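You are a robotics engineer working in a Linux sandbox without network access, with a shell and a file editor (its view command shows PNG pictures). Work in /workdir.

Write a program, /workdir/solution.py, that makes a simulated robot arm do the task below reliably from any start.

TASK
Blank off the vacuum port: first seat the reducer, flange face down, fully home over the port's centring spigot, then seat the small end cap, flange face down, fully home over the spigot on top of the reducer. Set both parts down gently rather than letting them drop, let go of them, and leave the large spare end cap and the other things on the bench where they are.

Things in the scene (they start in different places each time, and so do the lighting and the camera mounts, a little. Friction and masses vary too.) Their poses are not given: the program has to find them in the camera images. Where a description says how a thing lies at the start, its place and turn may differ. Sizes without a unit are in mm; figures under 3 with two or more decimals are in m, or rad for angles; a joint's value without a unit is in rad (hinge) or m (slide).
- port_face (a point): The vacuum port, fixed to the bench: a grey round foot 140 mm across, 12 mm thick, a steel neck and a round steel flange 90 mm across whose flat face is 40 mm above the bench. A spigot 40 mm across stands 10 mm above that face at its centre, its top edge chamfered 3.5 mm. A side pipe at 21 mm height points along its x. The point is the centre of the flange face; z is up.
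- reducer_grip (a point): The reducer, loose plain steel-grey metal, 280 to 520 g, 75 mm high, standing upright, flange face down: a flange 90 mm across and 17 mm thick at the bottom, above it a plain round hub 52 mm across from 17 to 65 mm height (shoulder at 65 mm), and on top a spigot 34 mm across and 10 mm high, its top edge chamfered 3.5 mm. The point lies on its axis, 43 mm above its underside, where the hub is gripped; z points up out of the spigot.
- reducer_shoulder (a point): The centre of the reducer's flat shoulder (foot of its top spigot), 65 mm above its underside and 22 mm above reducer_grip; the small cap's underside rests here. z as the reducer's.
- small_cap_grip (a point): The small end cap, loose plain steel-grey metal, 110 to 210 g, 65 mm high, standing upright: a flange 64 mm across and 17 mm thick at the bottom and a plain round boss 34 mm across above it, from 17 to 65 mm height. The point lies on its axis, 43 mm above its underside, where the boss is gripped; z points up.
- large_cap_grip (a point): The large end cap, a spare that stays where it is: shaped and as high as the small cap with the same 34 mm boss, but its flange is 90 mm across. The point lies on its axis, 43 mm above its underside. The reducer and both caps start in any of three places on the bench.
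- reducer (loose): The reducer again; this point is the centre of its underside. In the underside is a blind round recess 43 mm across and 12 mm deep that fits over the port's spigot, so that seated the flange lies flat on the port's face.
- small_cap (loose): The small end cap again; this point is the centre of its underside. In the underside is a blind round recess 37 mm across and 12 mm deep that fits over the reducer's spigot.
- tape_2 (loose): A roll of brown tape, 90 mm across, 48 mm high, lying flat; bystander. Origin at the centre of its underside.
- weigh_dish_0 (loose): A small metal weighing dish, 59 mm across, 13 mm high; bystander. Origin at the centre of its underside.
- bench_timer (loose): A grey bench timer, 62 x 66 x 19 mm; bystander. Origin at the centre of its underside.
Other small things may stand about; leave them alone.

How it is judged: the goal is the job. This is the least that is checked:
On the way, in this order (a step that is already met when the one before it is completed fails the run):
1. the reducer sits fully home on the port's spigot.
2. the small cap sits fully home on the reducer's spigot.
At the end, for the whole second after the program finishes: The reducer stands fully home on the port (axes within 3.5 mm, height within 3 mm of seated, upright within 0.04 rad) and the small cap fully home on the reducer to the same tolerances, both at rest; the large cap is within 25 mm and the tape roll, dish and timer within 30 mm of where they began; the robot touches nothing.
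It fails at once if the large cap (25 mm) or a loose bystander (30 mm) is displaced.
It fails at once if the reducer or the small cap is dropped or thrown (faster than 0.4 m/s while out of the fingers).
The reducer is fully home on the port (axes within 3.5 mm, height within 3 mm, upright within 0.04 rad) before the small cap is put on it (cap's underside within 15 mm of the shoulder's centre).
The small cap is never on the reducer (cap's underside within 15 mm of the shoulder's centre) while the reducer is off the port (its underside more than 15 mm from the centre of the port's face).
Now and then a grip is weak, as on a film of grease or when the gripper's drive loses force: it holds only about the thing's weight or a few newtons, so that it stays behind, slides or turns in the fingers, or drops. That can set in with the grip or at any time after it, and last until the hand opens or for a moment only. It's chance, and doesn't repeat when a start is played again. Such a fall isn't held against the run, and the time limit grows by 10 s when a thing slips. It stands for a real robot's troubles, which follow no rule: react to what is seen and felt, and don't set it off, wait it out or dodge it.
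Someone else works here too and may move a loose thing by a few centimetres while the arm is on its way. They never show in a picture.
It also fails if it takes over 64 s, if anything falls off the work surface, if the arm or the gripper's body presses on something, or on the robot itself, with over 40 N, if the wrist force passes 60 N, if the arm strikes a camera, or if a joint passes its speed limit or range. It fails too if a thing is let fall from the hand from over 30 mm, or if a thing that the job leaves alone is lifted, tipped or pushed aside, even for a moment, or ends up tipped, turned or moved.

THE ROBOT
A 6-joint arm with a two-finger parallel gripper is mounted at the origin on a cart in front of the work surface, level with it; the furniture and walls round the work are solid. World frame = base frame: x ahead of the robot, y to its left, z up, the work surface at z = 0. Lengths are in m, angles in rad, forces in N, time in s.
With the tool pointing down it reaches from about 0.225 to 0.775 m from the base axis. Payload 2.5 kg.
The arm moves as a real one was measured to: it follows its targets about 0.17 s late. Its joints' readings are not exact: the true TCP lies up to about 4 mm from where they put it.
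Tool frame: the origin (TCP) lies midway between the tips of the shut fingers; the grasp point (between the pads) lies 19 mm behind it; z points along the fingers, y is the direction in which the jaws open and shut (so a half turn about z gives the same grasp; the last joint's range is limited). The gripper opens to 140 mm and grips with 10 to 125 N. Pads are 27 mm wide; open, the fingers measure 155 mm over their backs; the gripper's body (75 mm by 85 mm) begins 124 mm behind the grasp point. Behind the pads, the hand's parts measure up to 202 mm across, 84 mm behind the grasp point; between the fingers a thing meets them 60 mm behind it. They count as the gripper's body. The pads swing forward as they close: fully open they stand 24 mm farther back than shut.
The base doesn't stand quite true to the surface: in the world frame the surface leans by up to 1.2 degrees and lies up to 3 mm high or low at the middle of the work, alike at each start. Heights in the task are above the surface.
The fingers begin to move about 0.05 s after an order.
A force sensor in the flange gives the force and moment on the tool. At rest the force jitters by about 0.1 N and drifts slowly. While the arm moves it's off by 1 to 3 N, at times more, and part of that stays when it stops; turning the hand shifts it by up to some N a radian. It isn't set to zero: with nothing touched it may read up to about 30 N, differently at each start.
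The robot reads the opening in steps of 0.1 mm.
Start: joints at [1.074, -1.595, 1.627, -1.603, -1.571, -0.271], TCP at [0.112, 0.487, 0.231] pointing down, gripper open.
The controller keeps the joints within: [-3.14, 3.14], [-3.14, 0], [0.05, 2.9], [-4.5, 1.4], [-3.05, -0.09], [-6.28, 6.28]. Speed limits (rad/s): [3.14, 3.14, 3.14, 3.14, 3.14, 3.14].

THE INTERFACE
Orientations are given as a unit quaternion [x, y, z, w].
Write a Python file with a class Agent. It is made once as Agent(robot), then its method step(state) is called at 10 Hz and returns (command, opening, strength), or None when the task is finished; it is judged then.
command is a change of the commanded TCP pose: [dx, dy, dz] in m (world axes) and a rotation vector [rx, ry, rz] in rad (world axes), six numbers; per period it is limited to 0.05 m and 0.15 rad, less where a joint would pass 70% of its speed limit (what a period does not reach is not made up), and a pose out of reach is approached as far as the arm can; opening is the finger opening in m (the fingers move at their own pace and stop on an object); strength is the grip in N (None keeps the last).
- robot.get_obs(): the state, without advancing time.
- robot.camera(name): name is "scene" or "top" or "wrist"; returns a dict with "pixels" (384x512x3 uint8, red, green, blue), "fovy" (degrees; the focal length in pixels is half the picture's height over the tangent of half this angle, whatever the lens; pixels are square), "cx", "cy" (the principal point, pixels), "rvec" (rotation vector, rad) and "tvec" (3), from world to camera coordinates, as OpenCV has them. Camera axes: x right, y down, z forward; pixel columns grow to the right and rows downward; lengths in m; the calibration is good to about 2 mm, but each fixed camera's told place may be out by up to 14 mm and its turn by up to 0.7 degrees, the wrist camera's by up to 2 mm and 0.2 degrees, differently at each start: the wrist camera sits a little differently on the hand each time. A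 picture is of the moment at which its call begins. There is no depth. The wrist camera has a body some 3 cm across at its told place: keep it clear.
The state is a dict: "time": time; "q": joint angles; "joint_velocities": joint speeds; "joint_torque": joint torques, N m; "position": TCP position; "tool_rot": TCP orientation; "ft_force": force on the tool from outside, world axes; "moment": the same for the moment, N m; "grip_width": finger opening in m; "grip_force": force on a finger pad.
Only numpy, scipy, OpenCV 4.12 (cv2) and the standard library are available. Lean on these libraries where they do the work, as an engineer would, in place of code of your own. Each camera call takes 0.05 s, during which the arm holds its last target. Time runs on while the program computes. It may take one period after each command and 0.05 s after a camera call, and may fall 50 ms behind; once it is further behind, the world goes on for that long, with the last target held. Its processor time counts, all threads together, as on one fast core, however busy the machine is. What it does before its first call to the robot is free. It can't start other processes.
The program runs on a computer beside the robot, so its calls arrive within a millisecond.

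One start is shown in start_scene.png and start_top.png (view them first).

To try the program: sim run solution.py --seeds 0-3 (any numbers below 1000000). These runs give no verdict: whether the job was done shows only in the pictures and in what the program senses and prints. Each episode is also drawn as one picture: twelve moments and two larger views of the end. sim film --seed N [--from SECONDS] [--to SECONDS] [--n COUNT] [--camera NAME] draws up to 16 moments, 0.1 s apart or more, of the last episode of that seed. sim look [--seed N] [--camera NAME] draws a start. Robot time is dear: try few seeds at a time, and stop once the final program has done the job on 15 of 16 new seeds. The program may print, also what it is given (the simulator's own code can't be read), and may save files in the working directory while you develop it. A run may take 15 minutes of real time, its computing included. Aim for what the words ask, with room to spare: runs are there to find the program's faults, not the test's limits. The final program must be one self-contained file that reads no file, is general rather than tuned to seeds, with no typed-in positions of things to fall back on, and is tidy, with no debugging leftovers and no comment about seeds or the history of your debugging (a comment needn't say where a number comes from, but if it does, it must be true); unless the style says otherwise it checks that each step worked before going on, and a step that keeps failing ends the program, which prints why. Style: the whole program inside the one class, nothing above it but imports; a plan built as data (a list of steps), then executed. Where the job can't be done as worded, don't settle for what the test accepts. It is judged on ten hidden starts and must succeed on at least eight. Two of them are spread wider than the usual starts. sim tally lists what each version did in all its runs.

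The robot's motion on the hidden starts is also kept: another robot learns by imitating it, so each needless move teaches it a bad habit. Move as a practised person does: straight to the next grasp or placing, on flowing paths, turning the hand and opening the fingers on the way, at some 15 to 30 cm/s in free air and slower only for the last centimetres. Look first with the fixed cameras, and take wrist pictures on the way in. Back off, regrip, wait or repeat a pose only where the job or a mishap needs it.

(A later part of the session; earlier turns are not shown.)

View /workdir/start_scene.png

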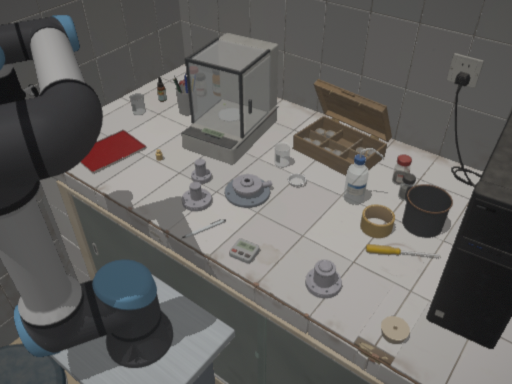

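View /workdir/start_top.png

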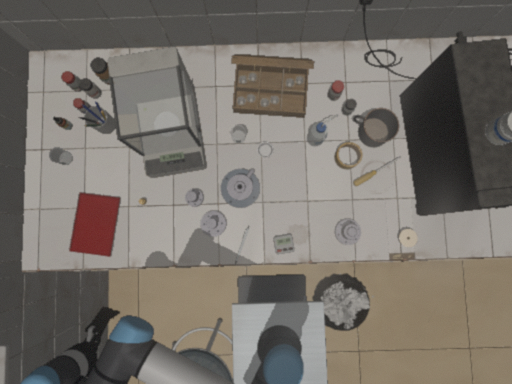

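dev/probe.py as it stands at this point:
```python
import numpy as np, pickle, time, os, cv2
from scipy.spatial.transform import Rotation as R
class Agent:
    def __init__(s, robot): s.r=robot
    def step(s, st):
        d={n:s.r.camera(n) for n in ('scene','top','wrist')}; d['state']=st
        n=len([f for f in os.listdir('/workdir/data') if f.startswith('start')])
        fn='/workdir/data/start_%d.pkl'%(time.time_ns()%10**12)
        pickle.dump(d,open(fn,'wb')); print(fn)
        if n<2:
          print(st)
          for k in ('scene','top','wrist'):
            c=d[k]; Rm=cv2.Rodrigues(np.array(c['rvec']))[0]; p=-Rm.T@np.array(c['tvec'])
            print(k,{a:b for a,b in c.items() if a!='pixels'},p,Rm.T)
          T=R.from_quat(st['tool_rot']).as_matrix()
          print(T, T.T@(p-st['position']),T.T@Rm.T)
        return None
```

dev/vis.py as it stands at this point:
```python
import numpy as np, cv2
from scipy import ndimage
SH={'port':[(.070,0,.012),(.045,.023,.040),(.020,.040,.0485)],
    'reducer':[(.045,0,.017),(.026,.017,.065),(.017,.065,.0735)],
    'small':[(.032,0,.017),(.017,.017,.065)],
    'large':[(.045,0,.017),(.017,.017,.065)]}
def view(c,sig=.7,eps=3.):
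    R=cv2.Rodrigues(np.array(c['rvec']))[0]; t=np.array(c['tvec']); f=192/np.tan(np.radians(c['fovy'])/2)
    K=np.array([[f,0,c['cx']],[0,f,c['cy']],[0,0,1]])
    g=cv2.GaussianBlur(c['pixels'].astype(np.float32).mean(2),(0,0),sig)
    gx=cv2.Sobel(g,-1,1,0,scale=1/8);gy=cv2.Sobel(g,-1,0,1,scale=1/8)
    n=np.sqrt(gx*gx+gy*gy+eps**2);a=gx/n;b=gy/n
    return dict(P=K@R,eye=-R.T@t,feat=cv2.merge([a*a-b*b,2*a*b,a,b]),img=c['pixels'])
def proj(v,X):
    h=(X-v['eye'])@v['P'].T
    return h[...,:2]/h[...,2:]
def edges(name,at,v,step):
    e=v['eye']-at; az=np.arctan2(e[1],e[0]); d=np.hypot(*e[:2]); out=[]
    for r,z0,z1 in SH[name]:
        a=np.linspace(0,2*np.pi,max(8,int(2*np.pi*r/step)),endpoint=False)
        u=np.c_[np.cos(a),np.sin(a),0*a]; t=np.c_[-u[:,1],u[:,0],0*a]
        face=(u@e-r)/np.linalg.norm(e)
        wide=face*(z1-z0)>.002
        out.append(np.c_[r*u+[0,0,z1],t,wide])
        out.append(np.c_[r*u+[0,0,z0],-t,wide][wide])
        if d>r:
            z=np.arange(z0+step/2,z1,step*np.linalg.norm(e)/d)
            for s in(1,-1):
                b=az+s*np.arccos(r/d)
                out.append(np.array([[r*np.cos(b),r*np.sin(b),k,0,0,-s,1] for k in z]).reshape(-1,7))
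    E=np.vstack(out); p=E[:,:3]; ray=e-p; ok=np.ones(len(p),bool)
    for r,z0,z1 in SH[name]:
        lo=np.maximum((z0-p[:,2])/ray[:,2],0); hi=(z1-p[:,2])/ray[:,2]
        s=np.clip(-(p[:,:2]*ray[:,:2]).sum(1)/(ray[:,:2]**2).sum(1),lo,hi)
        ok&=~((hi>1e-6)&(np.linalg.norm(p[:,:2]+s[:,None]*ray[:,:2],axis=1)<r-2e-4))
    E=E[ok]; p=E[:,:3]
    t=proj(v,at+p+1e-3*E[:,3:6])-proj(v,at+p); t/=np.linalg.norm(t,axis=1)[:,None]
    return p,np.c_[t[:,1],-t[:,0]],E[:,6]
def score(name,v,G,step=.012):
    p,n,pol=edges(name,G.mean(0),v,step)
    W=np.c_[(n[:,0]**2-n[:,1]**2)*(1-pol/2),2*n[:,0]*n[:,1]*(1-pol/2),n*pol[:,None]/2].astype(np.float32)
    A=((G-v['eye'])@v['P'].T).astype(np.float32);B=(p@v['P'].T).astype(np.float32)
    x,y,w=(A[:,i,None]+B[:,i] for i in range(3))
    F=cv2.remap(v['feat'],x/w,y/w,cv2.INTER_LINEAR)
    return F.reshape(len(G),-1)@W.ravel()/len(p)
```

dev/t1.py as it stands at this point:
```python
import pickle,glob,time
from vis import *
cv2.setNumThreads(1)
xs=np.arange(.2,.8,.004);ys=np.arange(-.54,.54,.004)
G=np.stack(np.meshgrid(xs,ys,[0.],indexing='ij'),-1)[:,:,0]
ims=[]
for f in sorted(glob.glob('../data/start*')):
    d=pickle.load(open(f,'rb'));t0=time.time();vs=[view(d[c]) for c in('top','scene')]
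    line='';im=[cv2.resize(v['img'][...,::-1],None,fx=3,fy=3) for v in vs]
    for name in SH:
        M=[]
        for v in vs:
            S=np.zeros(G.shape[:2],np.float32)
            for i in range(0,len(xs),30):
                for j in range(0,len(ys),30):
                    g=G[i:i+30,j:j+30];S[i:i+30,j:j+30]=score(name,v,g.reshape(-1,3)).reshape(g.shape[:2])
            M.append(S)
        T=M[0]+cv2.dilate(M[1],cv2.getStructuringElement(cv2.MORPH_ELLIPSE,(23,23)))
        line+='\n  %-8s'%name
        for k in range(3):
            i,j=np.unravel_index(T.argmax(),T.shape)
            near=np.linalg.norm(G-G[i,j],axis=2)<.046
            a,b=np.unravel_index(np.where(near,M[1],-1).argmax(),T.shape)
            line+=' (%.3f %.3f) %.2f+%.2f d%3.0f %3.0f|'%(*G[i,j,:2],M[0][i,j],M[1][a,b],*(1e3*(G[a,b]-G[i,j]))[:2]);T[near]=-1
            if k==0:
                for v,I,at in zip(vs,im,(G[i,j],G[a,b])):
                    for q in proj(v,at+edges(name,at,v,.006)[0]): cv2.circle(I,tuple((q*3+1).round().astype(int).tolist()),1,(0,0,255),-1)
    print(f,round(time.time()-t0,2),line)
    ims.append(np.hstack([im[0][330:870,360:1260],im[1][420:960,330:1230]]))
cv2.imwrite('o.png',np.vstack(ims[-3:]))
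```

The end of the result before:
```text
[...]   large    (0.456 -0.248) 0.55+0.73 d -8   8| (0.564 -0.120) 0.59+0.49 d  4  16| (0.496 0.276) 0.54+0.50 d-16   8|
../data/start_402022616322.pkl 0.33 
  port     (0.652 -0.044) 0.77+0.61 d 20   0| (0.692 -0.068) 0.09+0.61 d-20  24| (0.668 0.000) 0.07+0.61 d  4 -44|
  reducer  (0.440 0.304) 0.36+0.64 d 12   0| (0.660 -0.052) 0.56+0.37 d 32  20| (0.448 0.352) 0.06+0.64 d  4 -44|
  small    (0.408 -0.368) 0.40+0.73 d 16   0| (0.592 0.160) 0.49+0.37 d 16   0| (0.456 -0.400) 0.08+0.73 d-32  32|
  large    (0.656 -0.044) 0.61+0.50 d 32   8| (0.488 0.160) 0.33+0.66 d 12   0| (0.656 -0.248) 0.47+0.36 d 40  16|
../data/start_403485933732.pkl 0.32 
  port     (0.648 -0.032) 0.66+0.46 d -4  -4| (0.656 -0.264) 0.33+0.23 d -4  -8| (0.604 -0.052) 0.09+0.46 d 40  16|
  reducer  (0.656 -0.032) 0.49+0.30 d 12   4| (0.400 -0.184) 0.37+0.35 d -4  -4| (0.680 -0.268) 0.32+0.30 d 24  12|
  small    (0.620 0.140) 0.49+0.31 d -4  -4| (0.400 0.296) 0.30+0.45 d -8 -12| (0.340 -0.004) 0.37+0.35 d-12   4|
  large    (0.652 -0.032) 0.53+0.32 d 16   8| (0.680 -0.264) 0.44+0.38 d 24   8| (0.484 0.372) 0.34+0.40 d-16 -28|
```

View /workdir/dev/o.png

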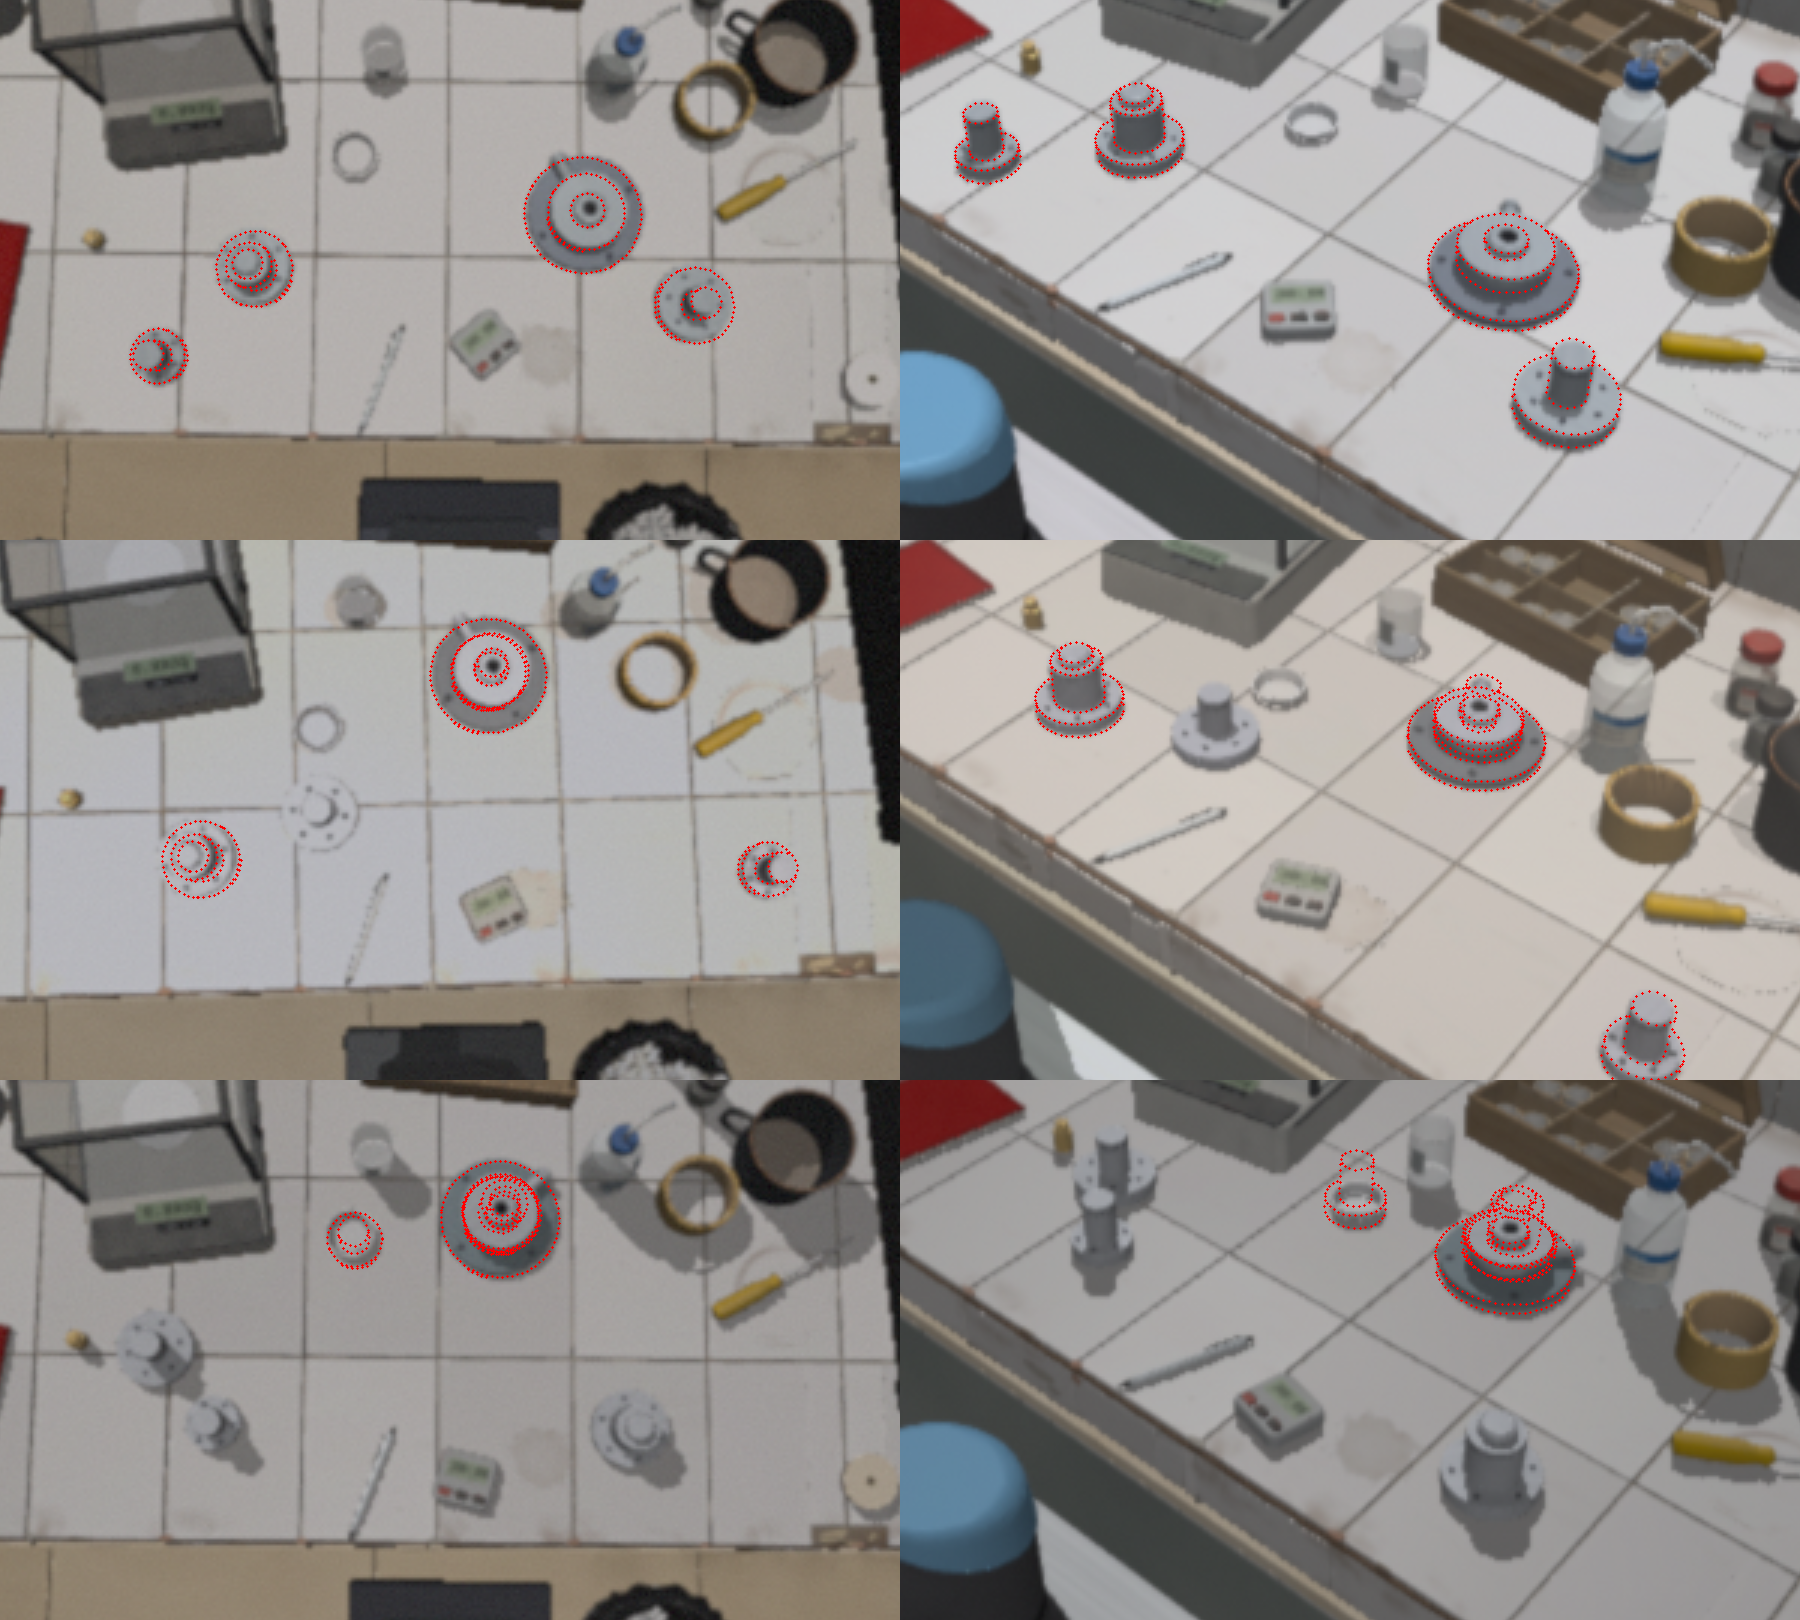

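```bash
cd /workdir; sim run dev/probe.py --seeds 12-27 >/dev/null; cd dev; python3 - <<'E'
s=open('vis.py').read()
s=s.replace("def view(c,sig=.7,eps=3.):","O=dict(sig=.7,eps=3.,pr=.5,ps=.5,ch=0,mn=0,step=.012)\ndef view(c):\n    sig=O['sig'];eps=O['eps']")
s=s.replace("    return dict(P=K@R,eye=-R.T@t,feat=cv2.merge([a*a-b*b,2*a*b,a,b])","""    xx,yy,xy=gx*gx,gy*gy,gx*gy
    I=c['pixels'].astype(np.float32);m=I.mean(2)+20
    for ch in (I[...,0]-I[...,2],I[...,1]-(I[...,0]+I[...,2])/2):
        ch=cv2.GaussianBlur(ch/m*170*O['ch'],(0,0),1.)
        cx=cv2.Sobel(ch,-1,1,0,scale=1/8);cy=cv2.Sobel(ch,-1,0,1,scale=1/8)
        xx=xx+cx*cx;yy=yy+cy*cy;xy=xy+cx*cy
    n=xx+yy+eps**2
    return dict(P=K@R,eye=-R.T@t,feat=cv2.merge([(xx-yy)/n,2*xy/n,a,b])""")
s=s.replace("t,wide])","t,wide*O['pr']])").replace("-t,wide][","-t,wide*O['ps']][").replace("-s,1]","-s,O['ps']]")
s=s.replace("pol/2","pol").replace("pol[:,None]/2","pol[:,None]").replace("v,step)\n    W","v,O['step'])\n    W")
s=s.replace("    return F.reshape(len(G),-1)@W.ravel()/len(p)","""    up=np.hypot(p[:,0],p[:,1])<SH[name][0][0]-.001
    S=F.reshape(len(G),-1)@np.stack([(W*(m/m.sum())[:,None]).ravel() for m in(up,~up)],1).astype(np.float32)
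    return S.mean(1)*(1-O['mn'])+S.min(1)*O['mn']""")
open('vis.py','w').write(s)
E
cat > t2.py <<'E'
import os;os.environ['OMP_NUM_THREADS']=os.environ['OPENBLAS_NUM_THREADS']='1'
import pickle,glob,time,itertools
from vis import *
from multiprocessing import Pool
cv2.setNumThreads(1)
xs=np.arange(.2,.8,.004);ys=np.arange(-.54,.54,.004)
G=np.stack(np.meshgrid(xs,ys,[0.],indexing='ij'),-1)[:,:,0]
def run(a):
    f,o=a;O.update(o)
    d=pickle.load(open(f,'rb'));vs=[view(d[c]) for c in('top','scene')]
    M={}
    for name in SH:
        M[name]=[]
        for v in vs:
            S=np.zeros(G.shape[:2],np.float32)
            for i in range(0,len(xs),30):
                for j in range(0,len(ys),30):
                    g=G[i:i+30,j:j+30];S[i:i+30,j:j+30]=score(name,v,g.reshape(-1,3)).reshape(g.shape[:2])
            M[name].append(S)
    el=lambda n:cv2.getStructuringElement(cv2.MORPH_ELLIPSE,(n,n))
    am=lambda T:np.unravel_index(T.argmax(),T.shape)
    near=lambda ij,r:np.linalg.norm(G-G[ij],axis=2)<r
    p=am(M['port'][0]+cv2.dilate(M['port'][1],el(25)));q=am(np.where(near(p,.05),M['port'][1],-1))
    C=[]
    for n in list(SH)[1:]:
        T=M[n][0]+cv2.dilate(np.roll(M[n][1],np.subtract(p,q),(0,1)),el(9));T[near(p,.1)]=-1;c=[]
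        for k in range(5):
            ij=am(T);c.append((T[ij],G[ij]));T[near(ij,.05)]=-1
        C.append(c)
    L=sorted([(sum(x[0] for x in c),c) for c in itertools.product(*C) if all(np.linalg.norm(a[1]-b[1])>.07 for a,b in itertools.combinations(c,2))],key=lambda x:-x[0])
    return L[0][0]-L[1][0],np.array([G[p]]+[x[1] for x in L[0][1]]),[x[0] for x in L[0][1]]
fs=sorted(glob.glob('../data/start*'))
base=dict(sig=.7,eps=2.,pr=.4,ps=.2,ch=2,mn=.5,step=.009);ref=None
with Pool(4) as P:
  for o in [{},dict(sig=.4),dict(eps=1.2),dict(eps=3.5),dict(ps=0),dict(ps=.5),dict(pr=0,ps=0),dict(pr=.8),dict(ch=0),dict(ch=4),dict(mn=0),dict(mn=1)]:
    r=P.map(run,[(f,{**base,**o}) for f in fs]);X=np.array([x[1] for x in r]);m=np.array([x[0] for x in r])
    if ref is None:
        ref=X;ims=[];print(X.min(0),X.max(0))
        for f,x in zip(fs,X):
            v=view(pickle.load(open(f,'rb'))['scene']);I=cv2.resize(v['img'][...,::-1],None,fx=1.5,fy=1.5)
            for n,at in zip('PRSL',x):cv2.putText(I,n,tuple((proj(v,at)*1.5+[15,25]).astype(int).tolist()),0,.6,(0,0,255),2)
            ims.append(I[205:490,165:615])
        cv2.imwrite('o.png',np.vstack([np.hstack(ims[i:i+4]) for i in range(0,28,4)]))
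    print(o,np.sort(m)[:5].round(2),np.argsort(m)[:5],np.median(m).round(2),np.where(abs(X-ref).max((1,2))>.03)[0])
E
python3 t2.py
```

View /workdir/dev/o.png

```text
[[ 0.44  -0.144  0.   ]
 [ 0.352 -0.384  0.   ]
 [ 0.368 -0.432  0.   ]
 [ 0.364 -0.3    0.   ]] [[0.68  0.132 0.   ]
 [0.548 0.428 0.   ]
 [0.592 0.408 0.   ]
 [0.524 0.42  0.   ]]
{} [0.08 0.12 0.2  0.22 0.23] [20 11 24 22  1] 0.38 []
{'sig': 0.4} [0.17 0.17 0.26 0.27 0.28] [11 20 24 16 22] 0.44 []
{'eps': 1.2} [0.11 0.11 0.18 0.2  0.2 ] [20 11 23 24 22] 0.36 []
{'eps': 3.5} [0.06 0.1  0.16 0.23 0.23] [20 11  1 24 26] 0.35 []
{'ps': 0} [0.05 0.05 0.12 0.13 0.16] [11 20 24  1 10] 0.3 []
{'ps': 0.5} [0.14 0.2  0.3  0.32 0.33] [20 11 23  1 24] 0.43 []
{'pr': 0, 'ps': 0} [0.   0.   0.03 0.06 0.07] [ 1 24 22 11 20] 0.2 [ 1 11 20 24]
{'pr': 0.8} [0.17 0.22 0.26 0.27 0.29] [20 11 23 10  1] 0.44 []
{'ch': 0} [0.05 0.06 0.08 0.1  0.11] [26 20 23 11 22] 0.28 [11]
{'ch': 4} [0.12 0.24 0.24 0.28 0.29] [20  1 24 10 11] 0.44 []
{'mn': 0} [0.01 0.08 0.12 0.14 0.17] [11 20 24 22  1] 0.32 []
{'mn': 1} [0.06 0.13 0.2  0.22 0.22] [20 11  1 24 23] 0.34 []
```

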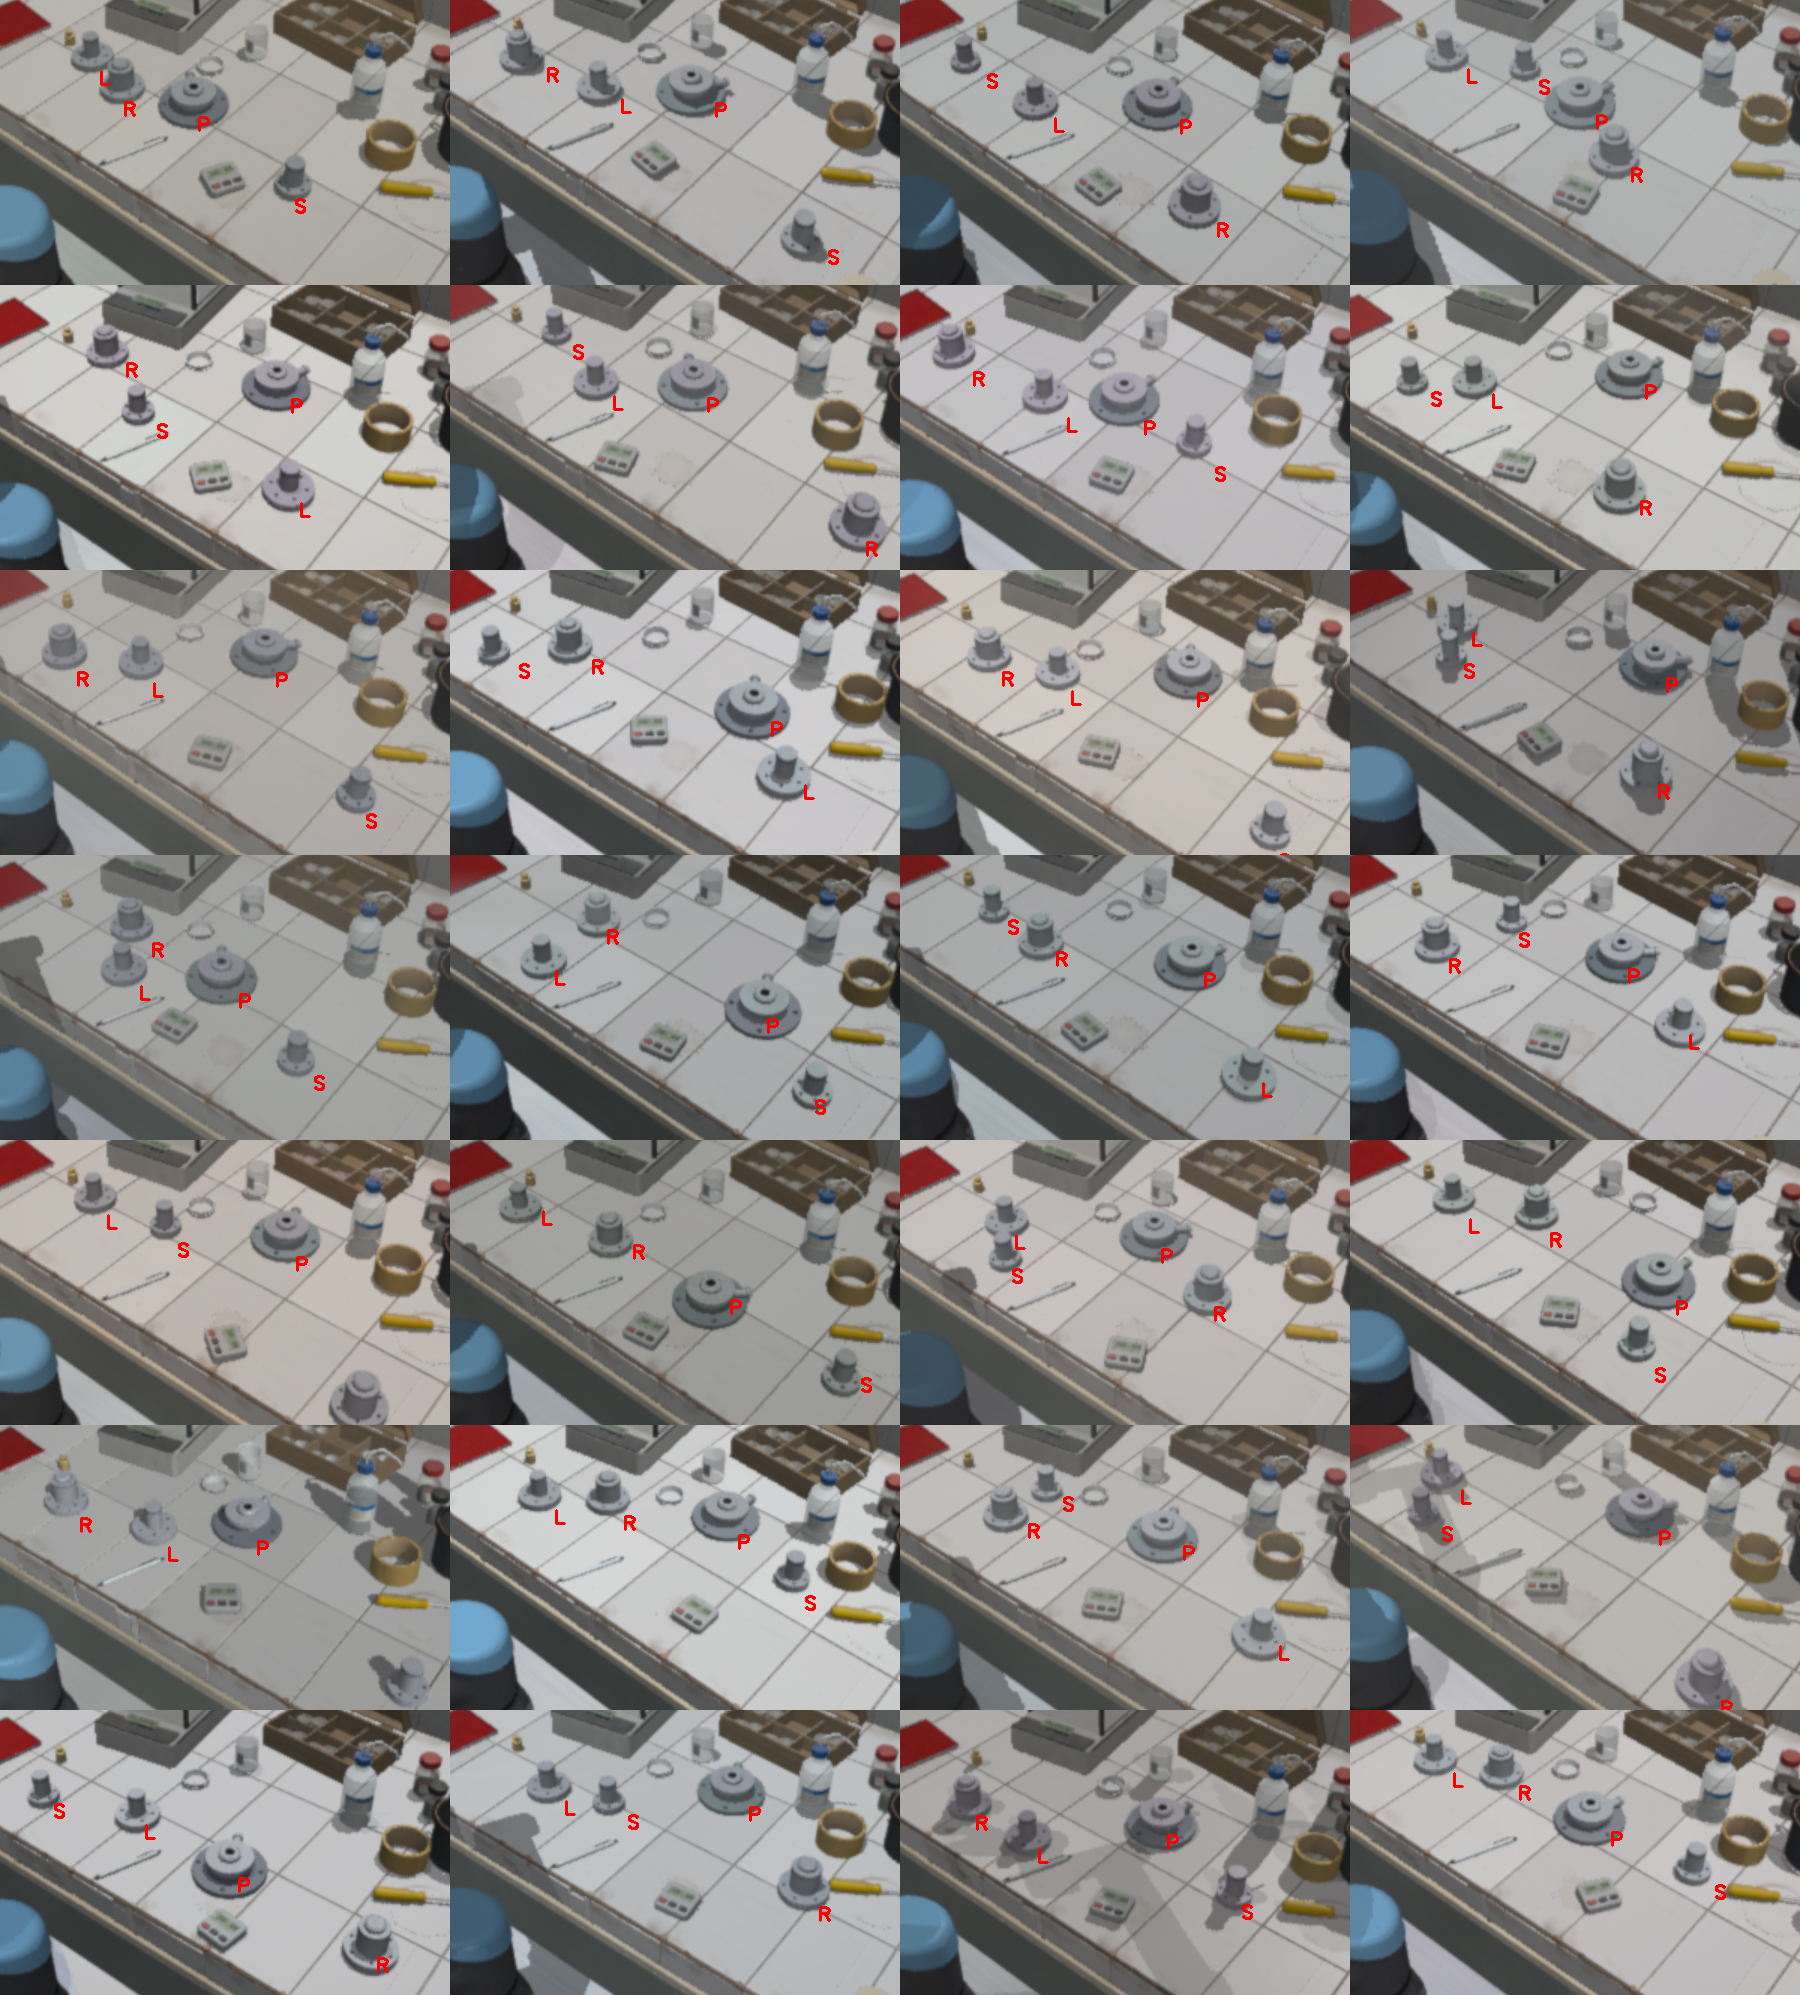

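```bash
cd /workdir/dev; sed -i "s/^base=.*/base=dict(sig=.4,eps=2.5,pr=.7,ps=.4,ch=4,mn=.5,step=.009);ref=None/; s/  for o in .*/  for o in [{},dict(ch=7),dict(pr=.5,ps=.5),dict(ps=.7),dict(step=.012),dict(sig=.1)]:/" t2.py; python3 t2.py | tail -6
cat > probe2.py <<'E'
import numpy as np, pickle
from scipy.spatial.transform import Rotation as R
class Agent:
    def __init__(s, robot): s.r=robot; s.g=s.run(); s.log=[]
    def step(s, st):
        s.st=st; return next(s.g,None)
    def run(s):
        c=np.r_[s.st['position'],1.345]
        for g,op in [((.40,.33,.16,.6),.09),((.465,.27,.10,0),.09),((.45,.13,.12,0),.052),((.52,.05,.15,1.57),.034),((.45,-.14,.12,0),.075)]:
            a=c.copy();g=np.array(g)
            for k in range(1,22):
                u=min(k/16,1);n=a+(g-a)*u*u*(3-2*u);d=n-c;c=n
                o=s.r.get_obs()
                s.log.append((s.st,s.r.camera('wrist'),c,o,s.r.get_obs()))
                yield [*d[:3],0,0,d[3]],op,40
        pickle.dump(s.log,open('/workdir/data/fly.pkl','wb'))
E
cd ..; sim run dev/probe2.py --seeds 1; cd dev; cat > t3.py <<'E'
import pickle,glob
from vis import *
np.set_printoptions(precision=4,suppress=True,linewidth=200)
L=pickle.load(open('../data/fly.pkl','rb'))
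from scipy.spatial.transform import Rotation as R
for st,c,cmd,o,o2 in L[:45]:
    v=view(c);print('%.3f %.3f %.3f'%(st['time'],o['time'],o2['time']),cmd[:3],st['position'],st['ft_force'].round(1),round(st['grip_width'],4),R.from_quat(st['tool_rot']).inv().apply(v['eye']-st['position']))
ims=[L[i][1]['pixels'][...,::-1] for i in(9,20,30,41,52,62,72,83,104)]
cv2.imwrite('o.png',np.vstack([np.hstack(ims[i:i+3]) for i in(0,3,6)]))
d=pickle.load(open(sorted(glob.glob('../data/start*'))[0],'rb'));v=view(d['scene'])
for n,uv in dict(gl=(189,63),gr=(241,82),glb=(193,126),grb=(240,146),br=(226,168),bl=(181,149),bot=(354,208),cap=(358,170),pc=(427,338)).items():
    r=np.linalg.solve(v['P'],[*uv,1]);print(n,[(v['eye']+r*(z-v['eye'][2])/r[2]).round(3) for z in(0,.06,.17,.3)])
E
python3 t3.py
```

View /workdir/dev/o.png

```text
{} [0.29 0.41 0.42 0.43 0.45] [20 16 11 10  1] 0.54 []
{'ch': 7} [0.3  0.4  0.43 0.45 0.46] [20 16 10 11 26] 0.61 []
{'pr': 0.5, 'ps': 0.5} [0.29 0.37 0.4  0.43 0.44] [20 16 11 24  1] 0.55 []
{'ps': 0.7} [0.34 0.43 0.44 0.46 0.47] [20 11 26 23 24] 0.58 []
{'step': 0.012} [0.32 0.36 0.4  0.42 0.43] [20 16  1 11 24] 0.59 []
{'sig': 0.1} [0.3  0.41 0.43 0.43 0.45] [20 16 10 11 18] 0.54 []
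seed 1: ran (17.05 s)
  peaks (forces smoothed over 0.04 s; joint_speed as a share of its limit): {'wrist_N': 1.24, 'joint_speed': 0.38}
seed 1 drawn, picture: /workdir/pics/film_29_1.png
1 run
0.000 0.000 0.050 [0.1152 0.4856 0.2304] [0.1119 0.4873 0.2312] [ 0.7 -5.8 -2.4] 0.14 [ 0.0783  0.0229 -0.2233]
0.150 0.150 0.200 [0.1243 0.4806 0.2281] [0.1122 0.4872 0.2312] [ 0.3 -5.3 -2.6] 0.1301 [ 0.0783  0.0229 -0.2233]
0.300 0.300 0.350 [0.1385 0.4728 0.2246] [0.1151 0.4856 0.2304] [-0.3 -4.6 -2.3] 0.0926 [ 0.0783  0.0229 -0.2233]
0.450 0.450 0.500 [0.1569 0.4627 0.2201] [0.123  0.4813 0.2284] [-0.7 -4.6 -1.5] 0.09 [ 0.0783  0.0229 -0.2233]
0.600 0.600 0.650 [0.1787 0.4508 0.2147] [0.136  0.4743 0.2253] [-0.3 -4.9 -2.4] 0.09 [ 0.0783  0.0229 -0.2233]
0.750 0.750 0.800 [0.2031 0.4375 0.2087] [0.1534 0.4649 0.221 ] [-0.8 -4.1 -3.9] 0.09 [ 0.0783  0.0229 -0.2233]
0.900 0.900 0.950 [0.2291 0.4233 0.2022] [0.1743 0.4536 0.2158] [-0.9 -4.5 -1.8] 0.09 [ 0.0783  0.0229 -0.2233]
1.050 1.050 1.100 [0.256  0.4087 0.1956] [0.198  0.4408 0.21  ] [-1.8 -5.8 -1.4] 0.09 [ 0.0783  0.0229 -0.2233]
1.200 1.200 1.250 [0.2828 0.394  0.189 ] [0.2235 0.4269 0.2037] [-1.6 -5.2 -2.3] 0.09 [ 0.0783  0.0229 -0.2233]
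1.350 1.350 1.400 [0.3089 0.3798 0.1825] [0.2501 0.4124 0.1971] [-1.8 -5.8 -1.9] 0.09 [ 0.0783  0.0229 -0.2233]
1.500 1.500 1.550 [0.3332 0.3665 0.1765] [0.2768 0.3979 0.1905] [-1.8 -5.8 -2.6] 0.09 [ 0.0783  0.0229 -0.2233]
1.650 1.650 1.700 [0.355  0.3546 0.1711] [0.3028 0.3836 0.1841] [-2.5 -4.5 -2.4] 0.09 [ 0.0783  0.0229 -0.2233]
1.800 1.800 1.850 [0.3734 0.3445 0.1666] [0.3274 0.3701 0.178 ] [-2.8 -5.  -1.4] 0.09 [ 0.0783  0.0229 -0.2233]
1.950 1.950 2.000 [0.3876 0.3368 0.1631] [0.3496 0.3579 0.1725] [-1.  -5.1 -2.7] 0.09 [ 0.0783  0.0229 -0.2233]
2.100 2.100 2.150 [0.3968 0.3318 0.1608] [0.3687 0.3474 0.1677] [-1.9 -5.6 -2.3] 0.09 [ 0.0783  0.0229 -0.2233]
2.250 2.250 2.300 [0.4  0.33 0.16] [0.3837 0.339  0.164 ] [-0.8 -5.2 -2.6] 0.09 [ 0.0783  0.0229 -0.2233]
2.400 2.400 2.450 [0.4  0.33 0.16] [0.3938 0.3334 0.1615] [-1.6 -6.  -1.9] 0.09 [ 0.0783  0.0229 -0.2233]
2.550 2.550 2.600 [0.4  0.33 0.16] [0.3986 0.3307 0.1603] [-2.1 -5.8 -2.7] 0.09 [ 0.0783  0.0229 -0.2233]
2.700 2.700 2.750 [0.4  0.33 0.16] [0.3998 0.3301 0.16  ] [-2.4 -5.6 -2.4] 0.09 [ 0.0783  0.0229 -0.2233]
2.850 2.850 2.900 [0.4  0.33 0.16] [0.4  0.33 0.16] [-2.  -5.5 -2.5] 0.09 [ 0.0783  0.0229 -0.2233]
3.000 3.000 3.050 [0.4  0.33 0.16] [0.4  0.33 0.16] [-2.9 -5.5 -2.4] 0.09 [ 0.0783  0.0229 -0.2233]
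3.150 3.150 3.200 [0.4007 0.3293 0.1593] [0.4  0.33 0.16] [-2.3 -5.6 -2.6] 0.09 [ 0.0783  0.0229 -0.2233]
3.300 3.300 3.350 [0.4028 0.3274 0.1574] [0.4001 0.3299 0.1599] [-3.1 -6.1 -2.5] 0.09 [ 0.0783  0.0229 -0.2233]
3.450 3.450 3.500 [0.406  0.3245 0.1545] [0.4007 0.3294 0.1594] [-2.8 -5.  -2. ] 0.09 [ 0.0783  0.0229 -0.2233]
3.600 3.600 3.650 [0.4102 0.3206 0.1506] [0.4025 0.3277 0.1577] [-1.7 -5.4 -3.1] 0.09 [ 0.0783  0.0229 -0.2233]
3.750 3.750 3.800 [0.4151 0.3161 0.1461] [0.4054 0.325  0.155 ] [-1.3 -5.2 -2.7] 0.09 [ 0.0783  0.0229 -0.2233]
3.900 3.900 3.950 [0.4206 0.311  0.141 ] [0.4093 0.3214 0.1514] [-3.2 -5.5 -1.7] 0.09 [ 0.0783  0.0229 -0.2233]
4.050 4.050 4.100 [0.4264 0.3056 0.1356] [0.4141 0.3171 0.147 ] [-2.9 -4.9 -2.1] 0.09 [ 0.0783  0.0229 -0.2233]
4.200 4.200 4.250 [0.4325 0.3    0.13  ] [0.4194 0.3122 0.1421] [-3.  -6.4 -2.1] 0.09 [ 0.0783  0.0229 -0.2233]
4.350 4.350 4.400 [0.4386 0.2944 0.1244] [0.4252 0.3068 0.1368] [-3.6 -5.1 -1.8] 0.09 [ 0.0783  0.0229 -0.2233]
4.500 4.500 4.550 [0.4444 0.289  0.119 ] [0.4311 0.3013 0.1313] [-2.6 -5.4 -1.1] 0.09 [ 0.0783  0.0229 -0.2233]
4.650 4.650 4.700 [0.4499 0.2839 0.1139] [0.4372 0.2957 0.1257] [-2.9 -6.3 -1.6] 0.09 [ 0.0783  0.0229 -0.2233]
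4.800 4.800 4.850 [0.4548 0.2794 0.1094] [0.4431 0.2903 0.1203] [-2.9 -4.8 -1.5] 0.09 [ 0.0783  0.0229 -0.2233]
4.950 4.950 5.000 [0.459  0.2755 0.1055] [0.4486 0.2852 0.1151] [-3.7 -6.2 -2.4] 0.09 [ 0.0783  0.0229 -0.2233]
5.100 5.100 5.150 [0.4622 0.2726 0.1026] [0.4536 0.2805 0.1105] [-3.4 -4.3 -2.3] 0.09 [ 0.0783  0.0229 -0.2233]
5.250 5.250 5.300 [0.4643 0.2707 0.1007] [0.4579 0.2765 0.1065] [-4.1 -4.5 -3. ] 0.09 [ 0.0783  0.0229 -0.2233]
5.400 5.400 5.450 [0.465 0.27  0.1  ] [0.4613 0.2734 0.1034] [-3.9 -5.8 -2. ] 0.09 [ 0.0783  0.0229 -0.2233]
5.550 5.550 5.600 [0.465 0.27  0.1  ] [0.4636 0.2713 0.1013] [-3.5 -5.1 -2.1] 0.09 [ 0.0783  0.0229 -0.2233]
5.700 5.700 5.750 [0.465 0.27  0.1  ] [0.4647 0.2703 0.1003] [-4.2 -5.2 -2.3] 0.09 [ 0.0783  0.0229 -0.2233]
5.850 5.850 5.900 [0.465 0.27  0.1  ] [0.4649 0.27   0.1   ] [-4.3 -5.2 -2. ] 0.09 [ 0.0783  0.0229 -0.2233]
6.000 6.000 6.050 [0.465 0.27  0.1  ] [0.465 0.27  0.1  ] [-5.  -5.5 -1.9] 0.09 [ 0.0783  0.0229 -0.2233]
6.150 6.150 6.200 [0.465 0.27  0.1  ] [0.465 0.27  0.1  ] [-4.5 -5.2 -1.9] 0.09 [ 0.0783  0.0229 -0.2233]
6.300 6.300 6.350 [0.4648 0.2684 0.1002] [0.465 0.27  0.1  ] [-4.3 -5.3 -2.1] 0.09 [ 0.0783  0.0229 -0.2233]
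6.450 6.450 6.500 [0.4644 0.264  0.1009] [0.465  0.2699 0.1   ] [-4.3 -5.1 -2.3] 0.0801 [ 0.0783  0.0229 -0.2233]
6.600 6.600 6.650 [0.4636 0.2571 0.1018] [0.4648 0.2685 0.1002] [-3.4 -4.4 -2.5] 0.0521 [ 0.0783  0.0229 -0.2233]
gl [array([1.17 , 0.954, 0.   ]), array([1.075, 0.855, 0.06 ]), array([0.901, 0.675, 0.17 ]), array([0.696, 0.461, 0.3  ])]
gr [array([1.172, 0.643, 0.   ]), array([1.077, 0.564, 0.06 ]), array([0.903, 0.42 , 0.17 ]), array([0.698, 0.249, 0.3  ])]
glb [array([0.776, 0.548, 0.   ]), array([0.706, 0.475, 0.06 ]), array([0.578, 0.341, 0.17 ]), array([0.427, 0.183, 0.3  ])]
grb [array([ 0.783,  0.325, -0.   ]), array([0.713, 0.267, 0.06 ]), array([0.584, 0.159, 0.17 ]), array([0.432, 0.031, 0.3  ])]
br [array([0.652, 0.277, 0.   ]), array([0.59 , 0.221, 0.06 ]), array([0.477, 0.119, 0.17 ]), array([ 0.343, -0.002,  0.3  ])]
bl [array([0.638, 0.472, 0.   ]), array([0.577, 0.404, 0.06 ]), array([0.465, 0.279, 0.17 ]), array([0.333, 0.132, 0.3  ])]
bot [array([ 0.741, -0.153,  0.   ]), array([ 0.673, -0.182,  0.06 ]), array([ 0.55 , -0.234,  0.17 ]), array([ 0.403, -0.295,  0.3  ])]
cap [array([ 0.92 , -0.067, -0.   ]), array([ 0.841, -0.101,  0.06 ]), array([ 0.696, -0.163,  0.17 ]), array([ 0.526, -0.237,  0.3  ])]
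pc [array([ 0.445, -0.507,  0.   ]), array([ 0.396, -0.513,  0.06 ]), array([ 0.307, -0.524,  0.17 ]), array([ 0.201, -0.537,  0.3  ])]
```

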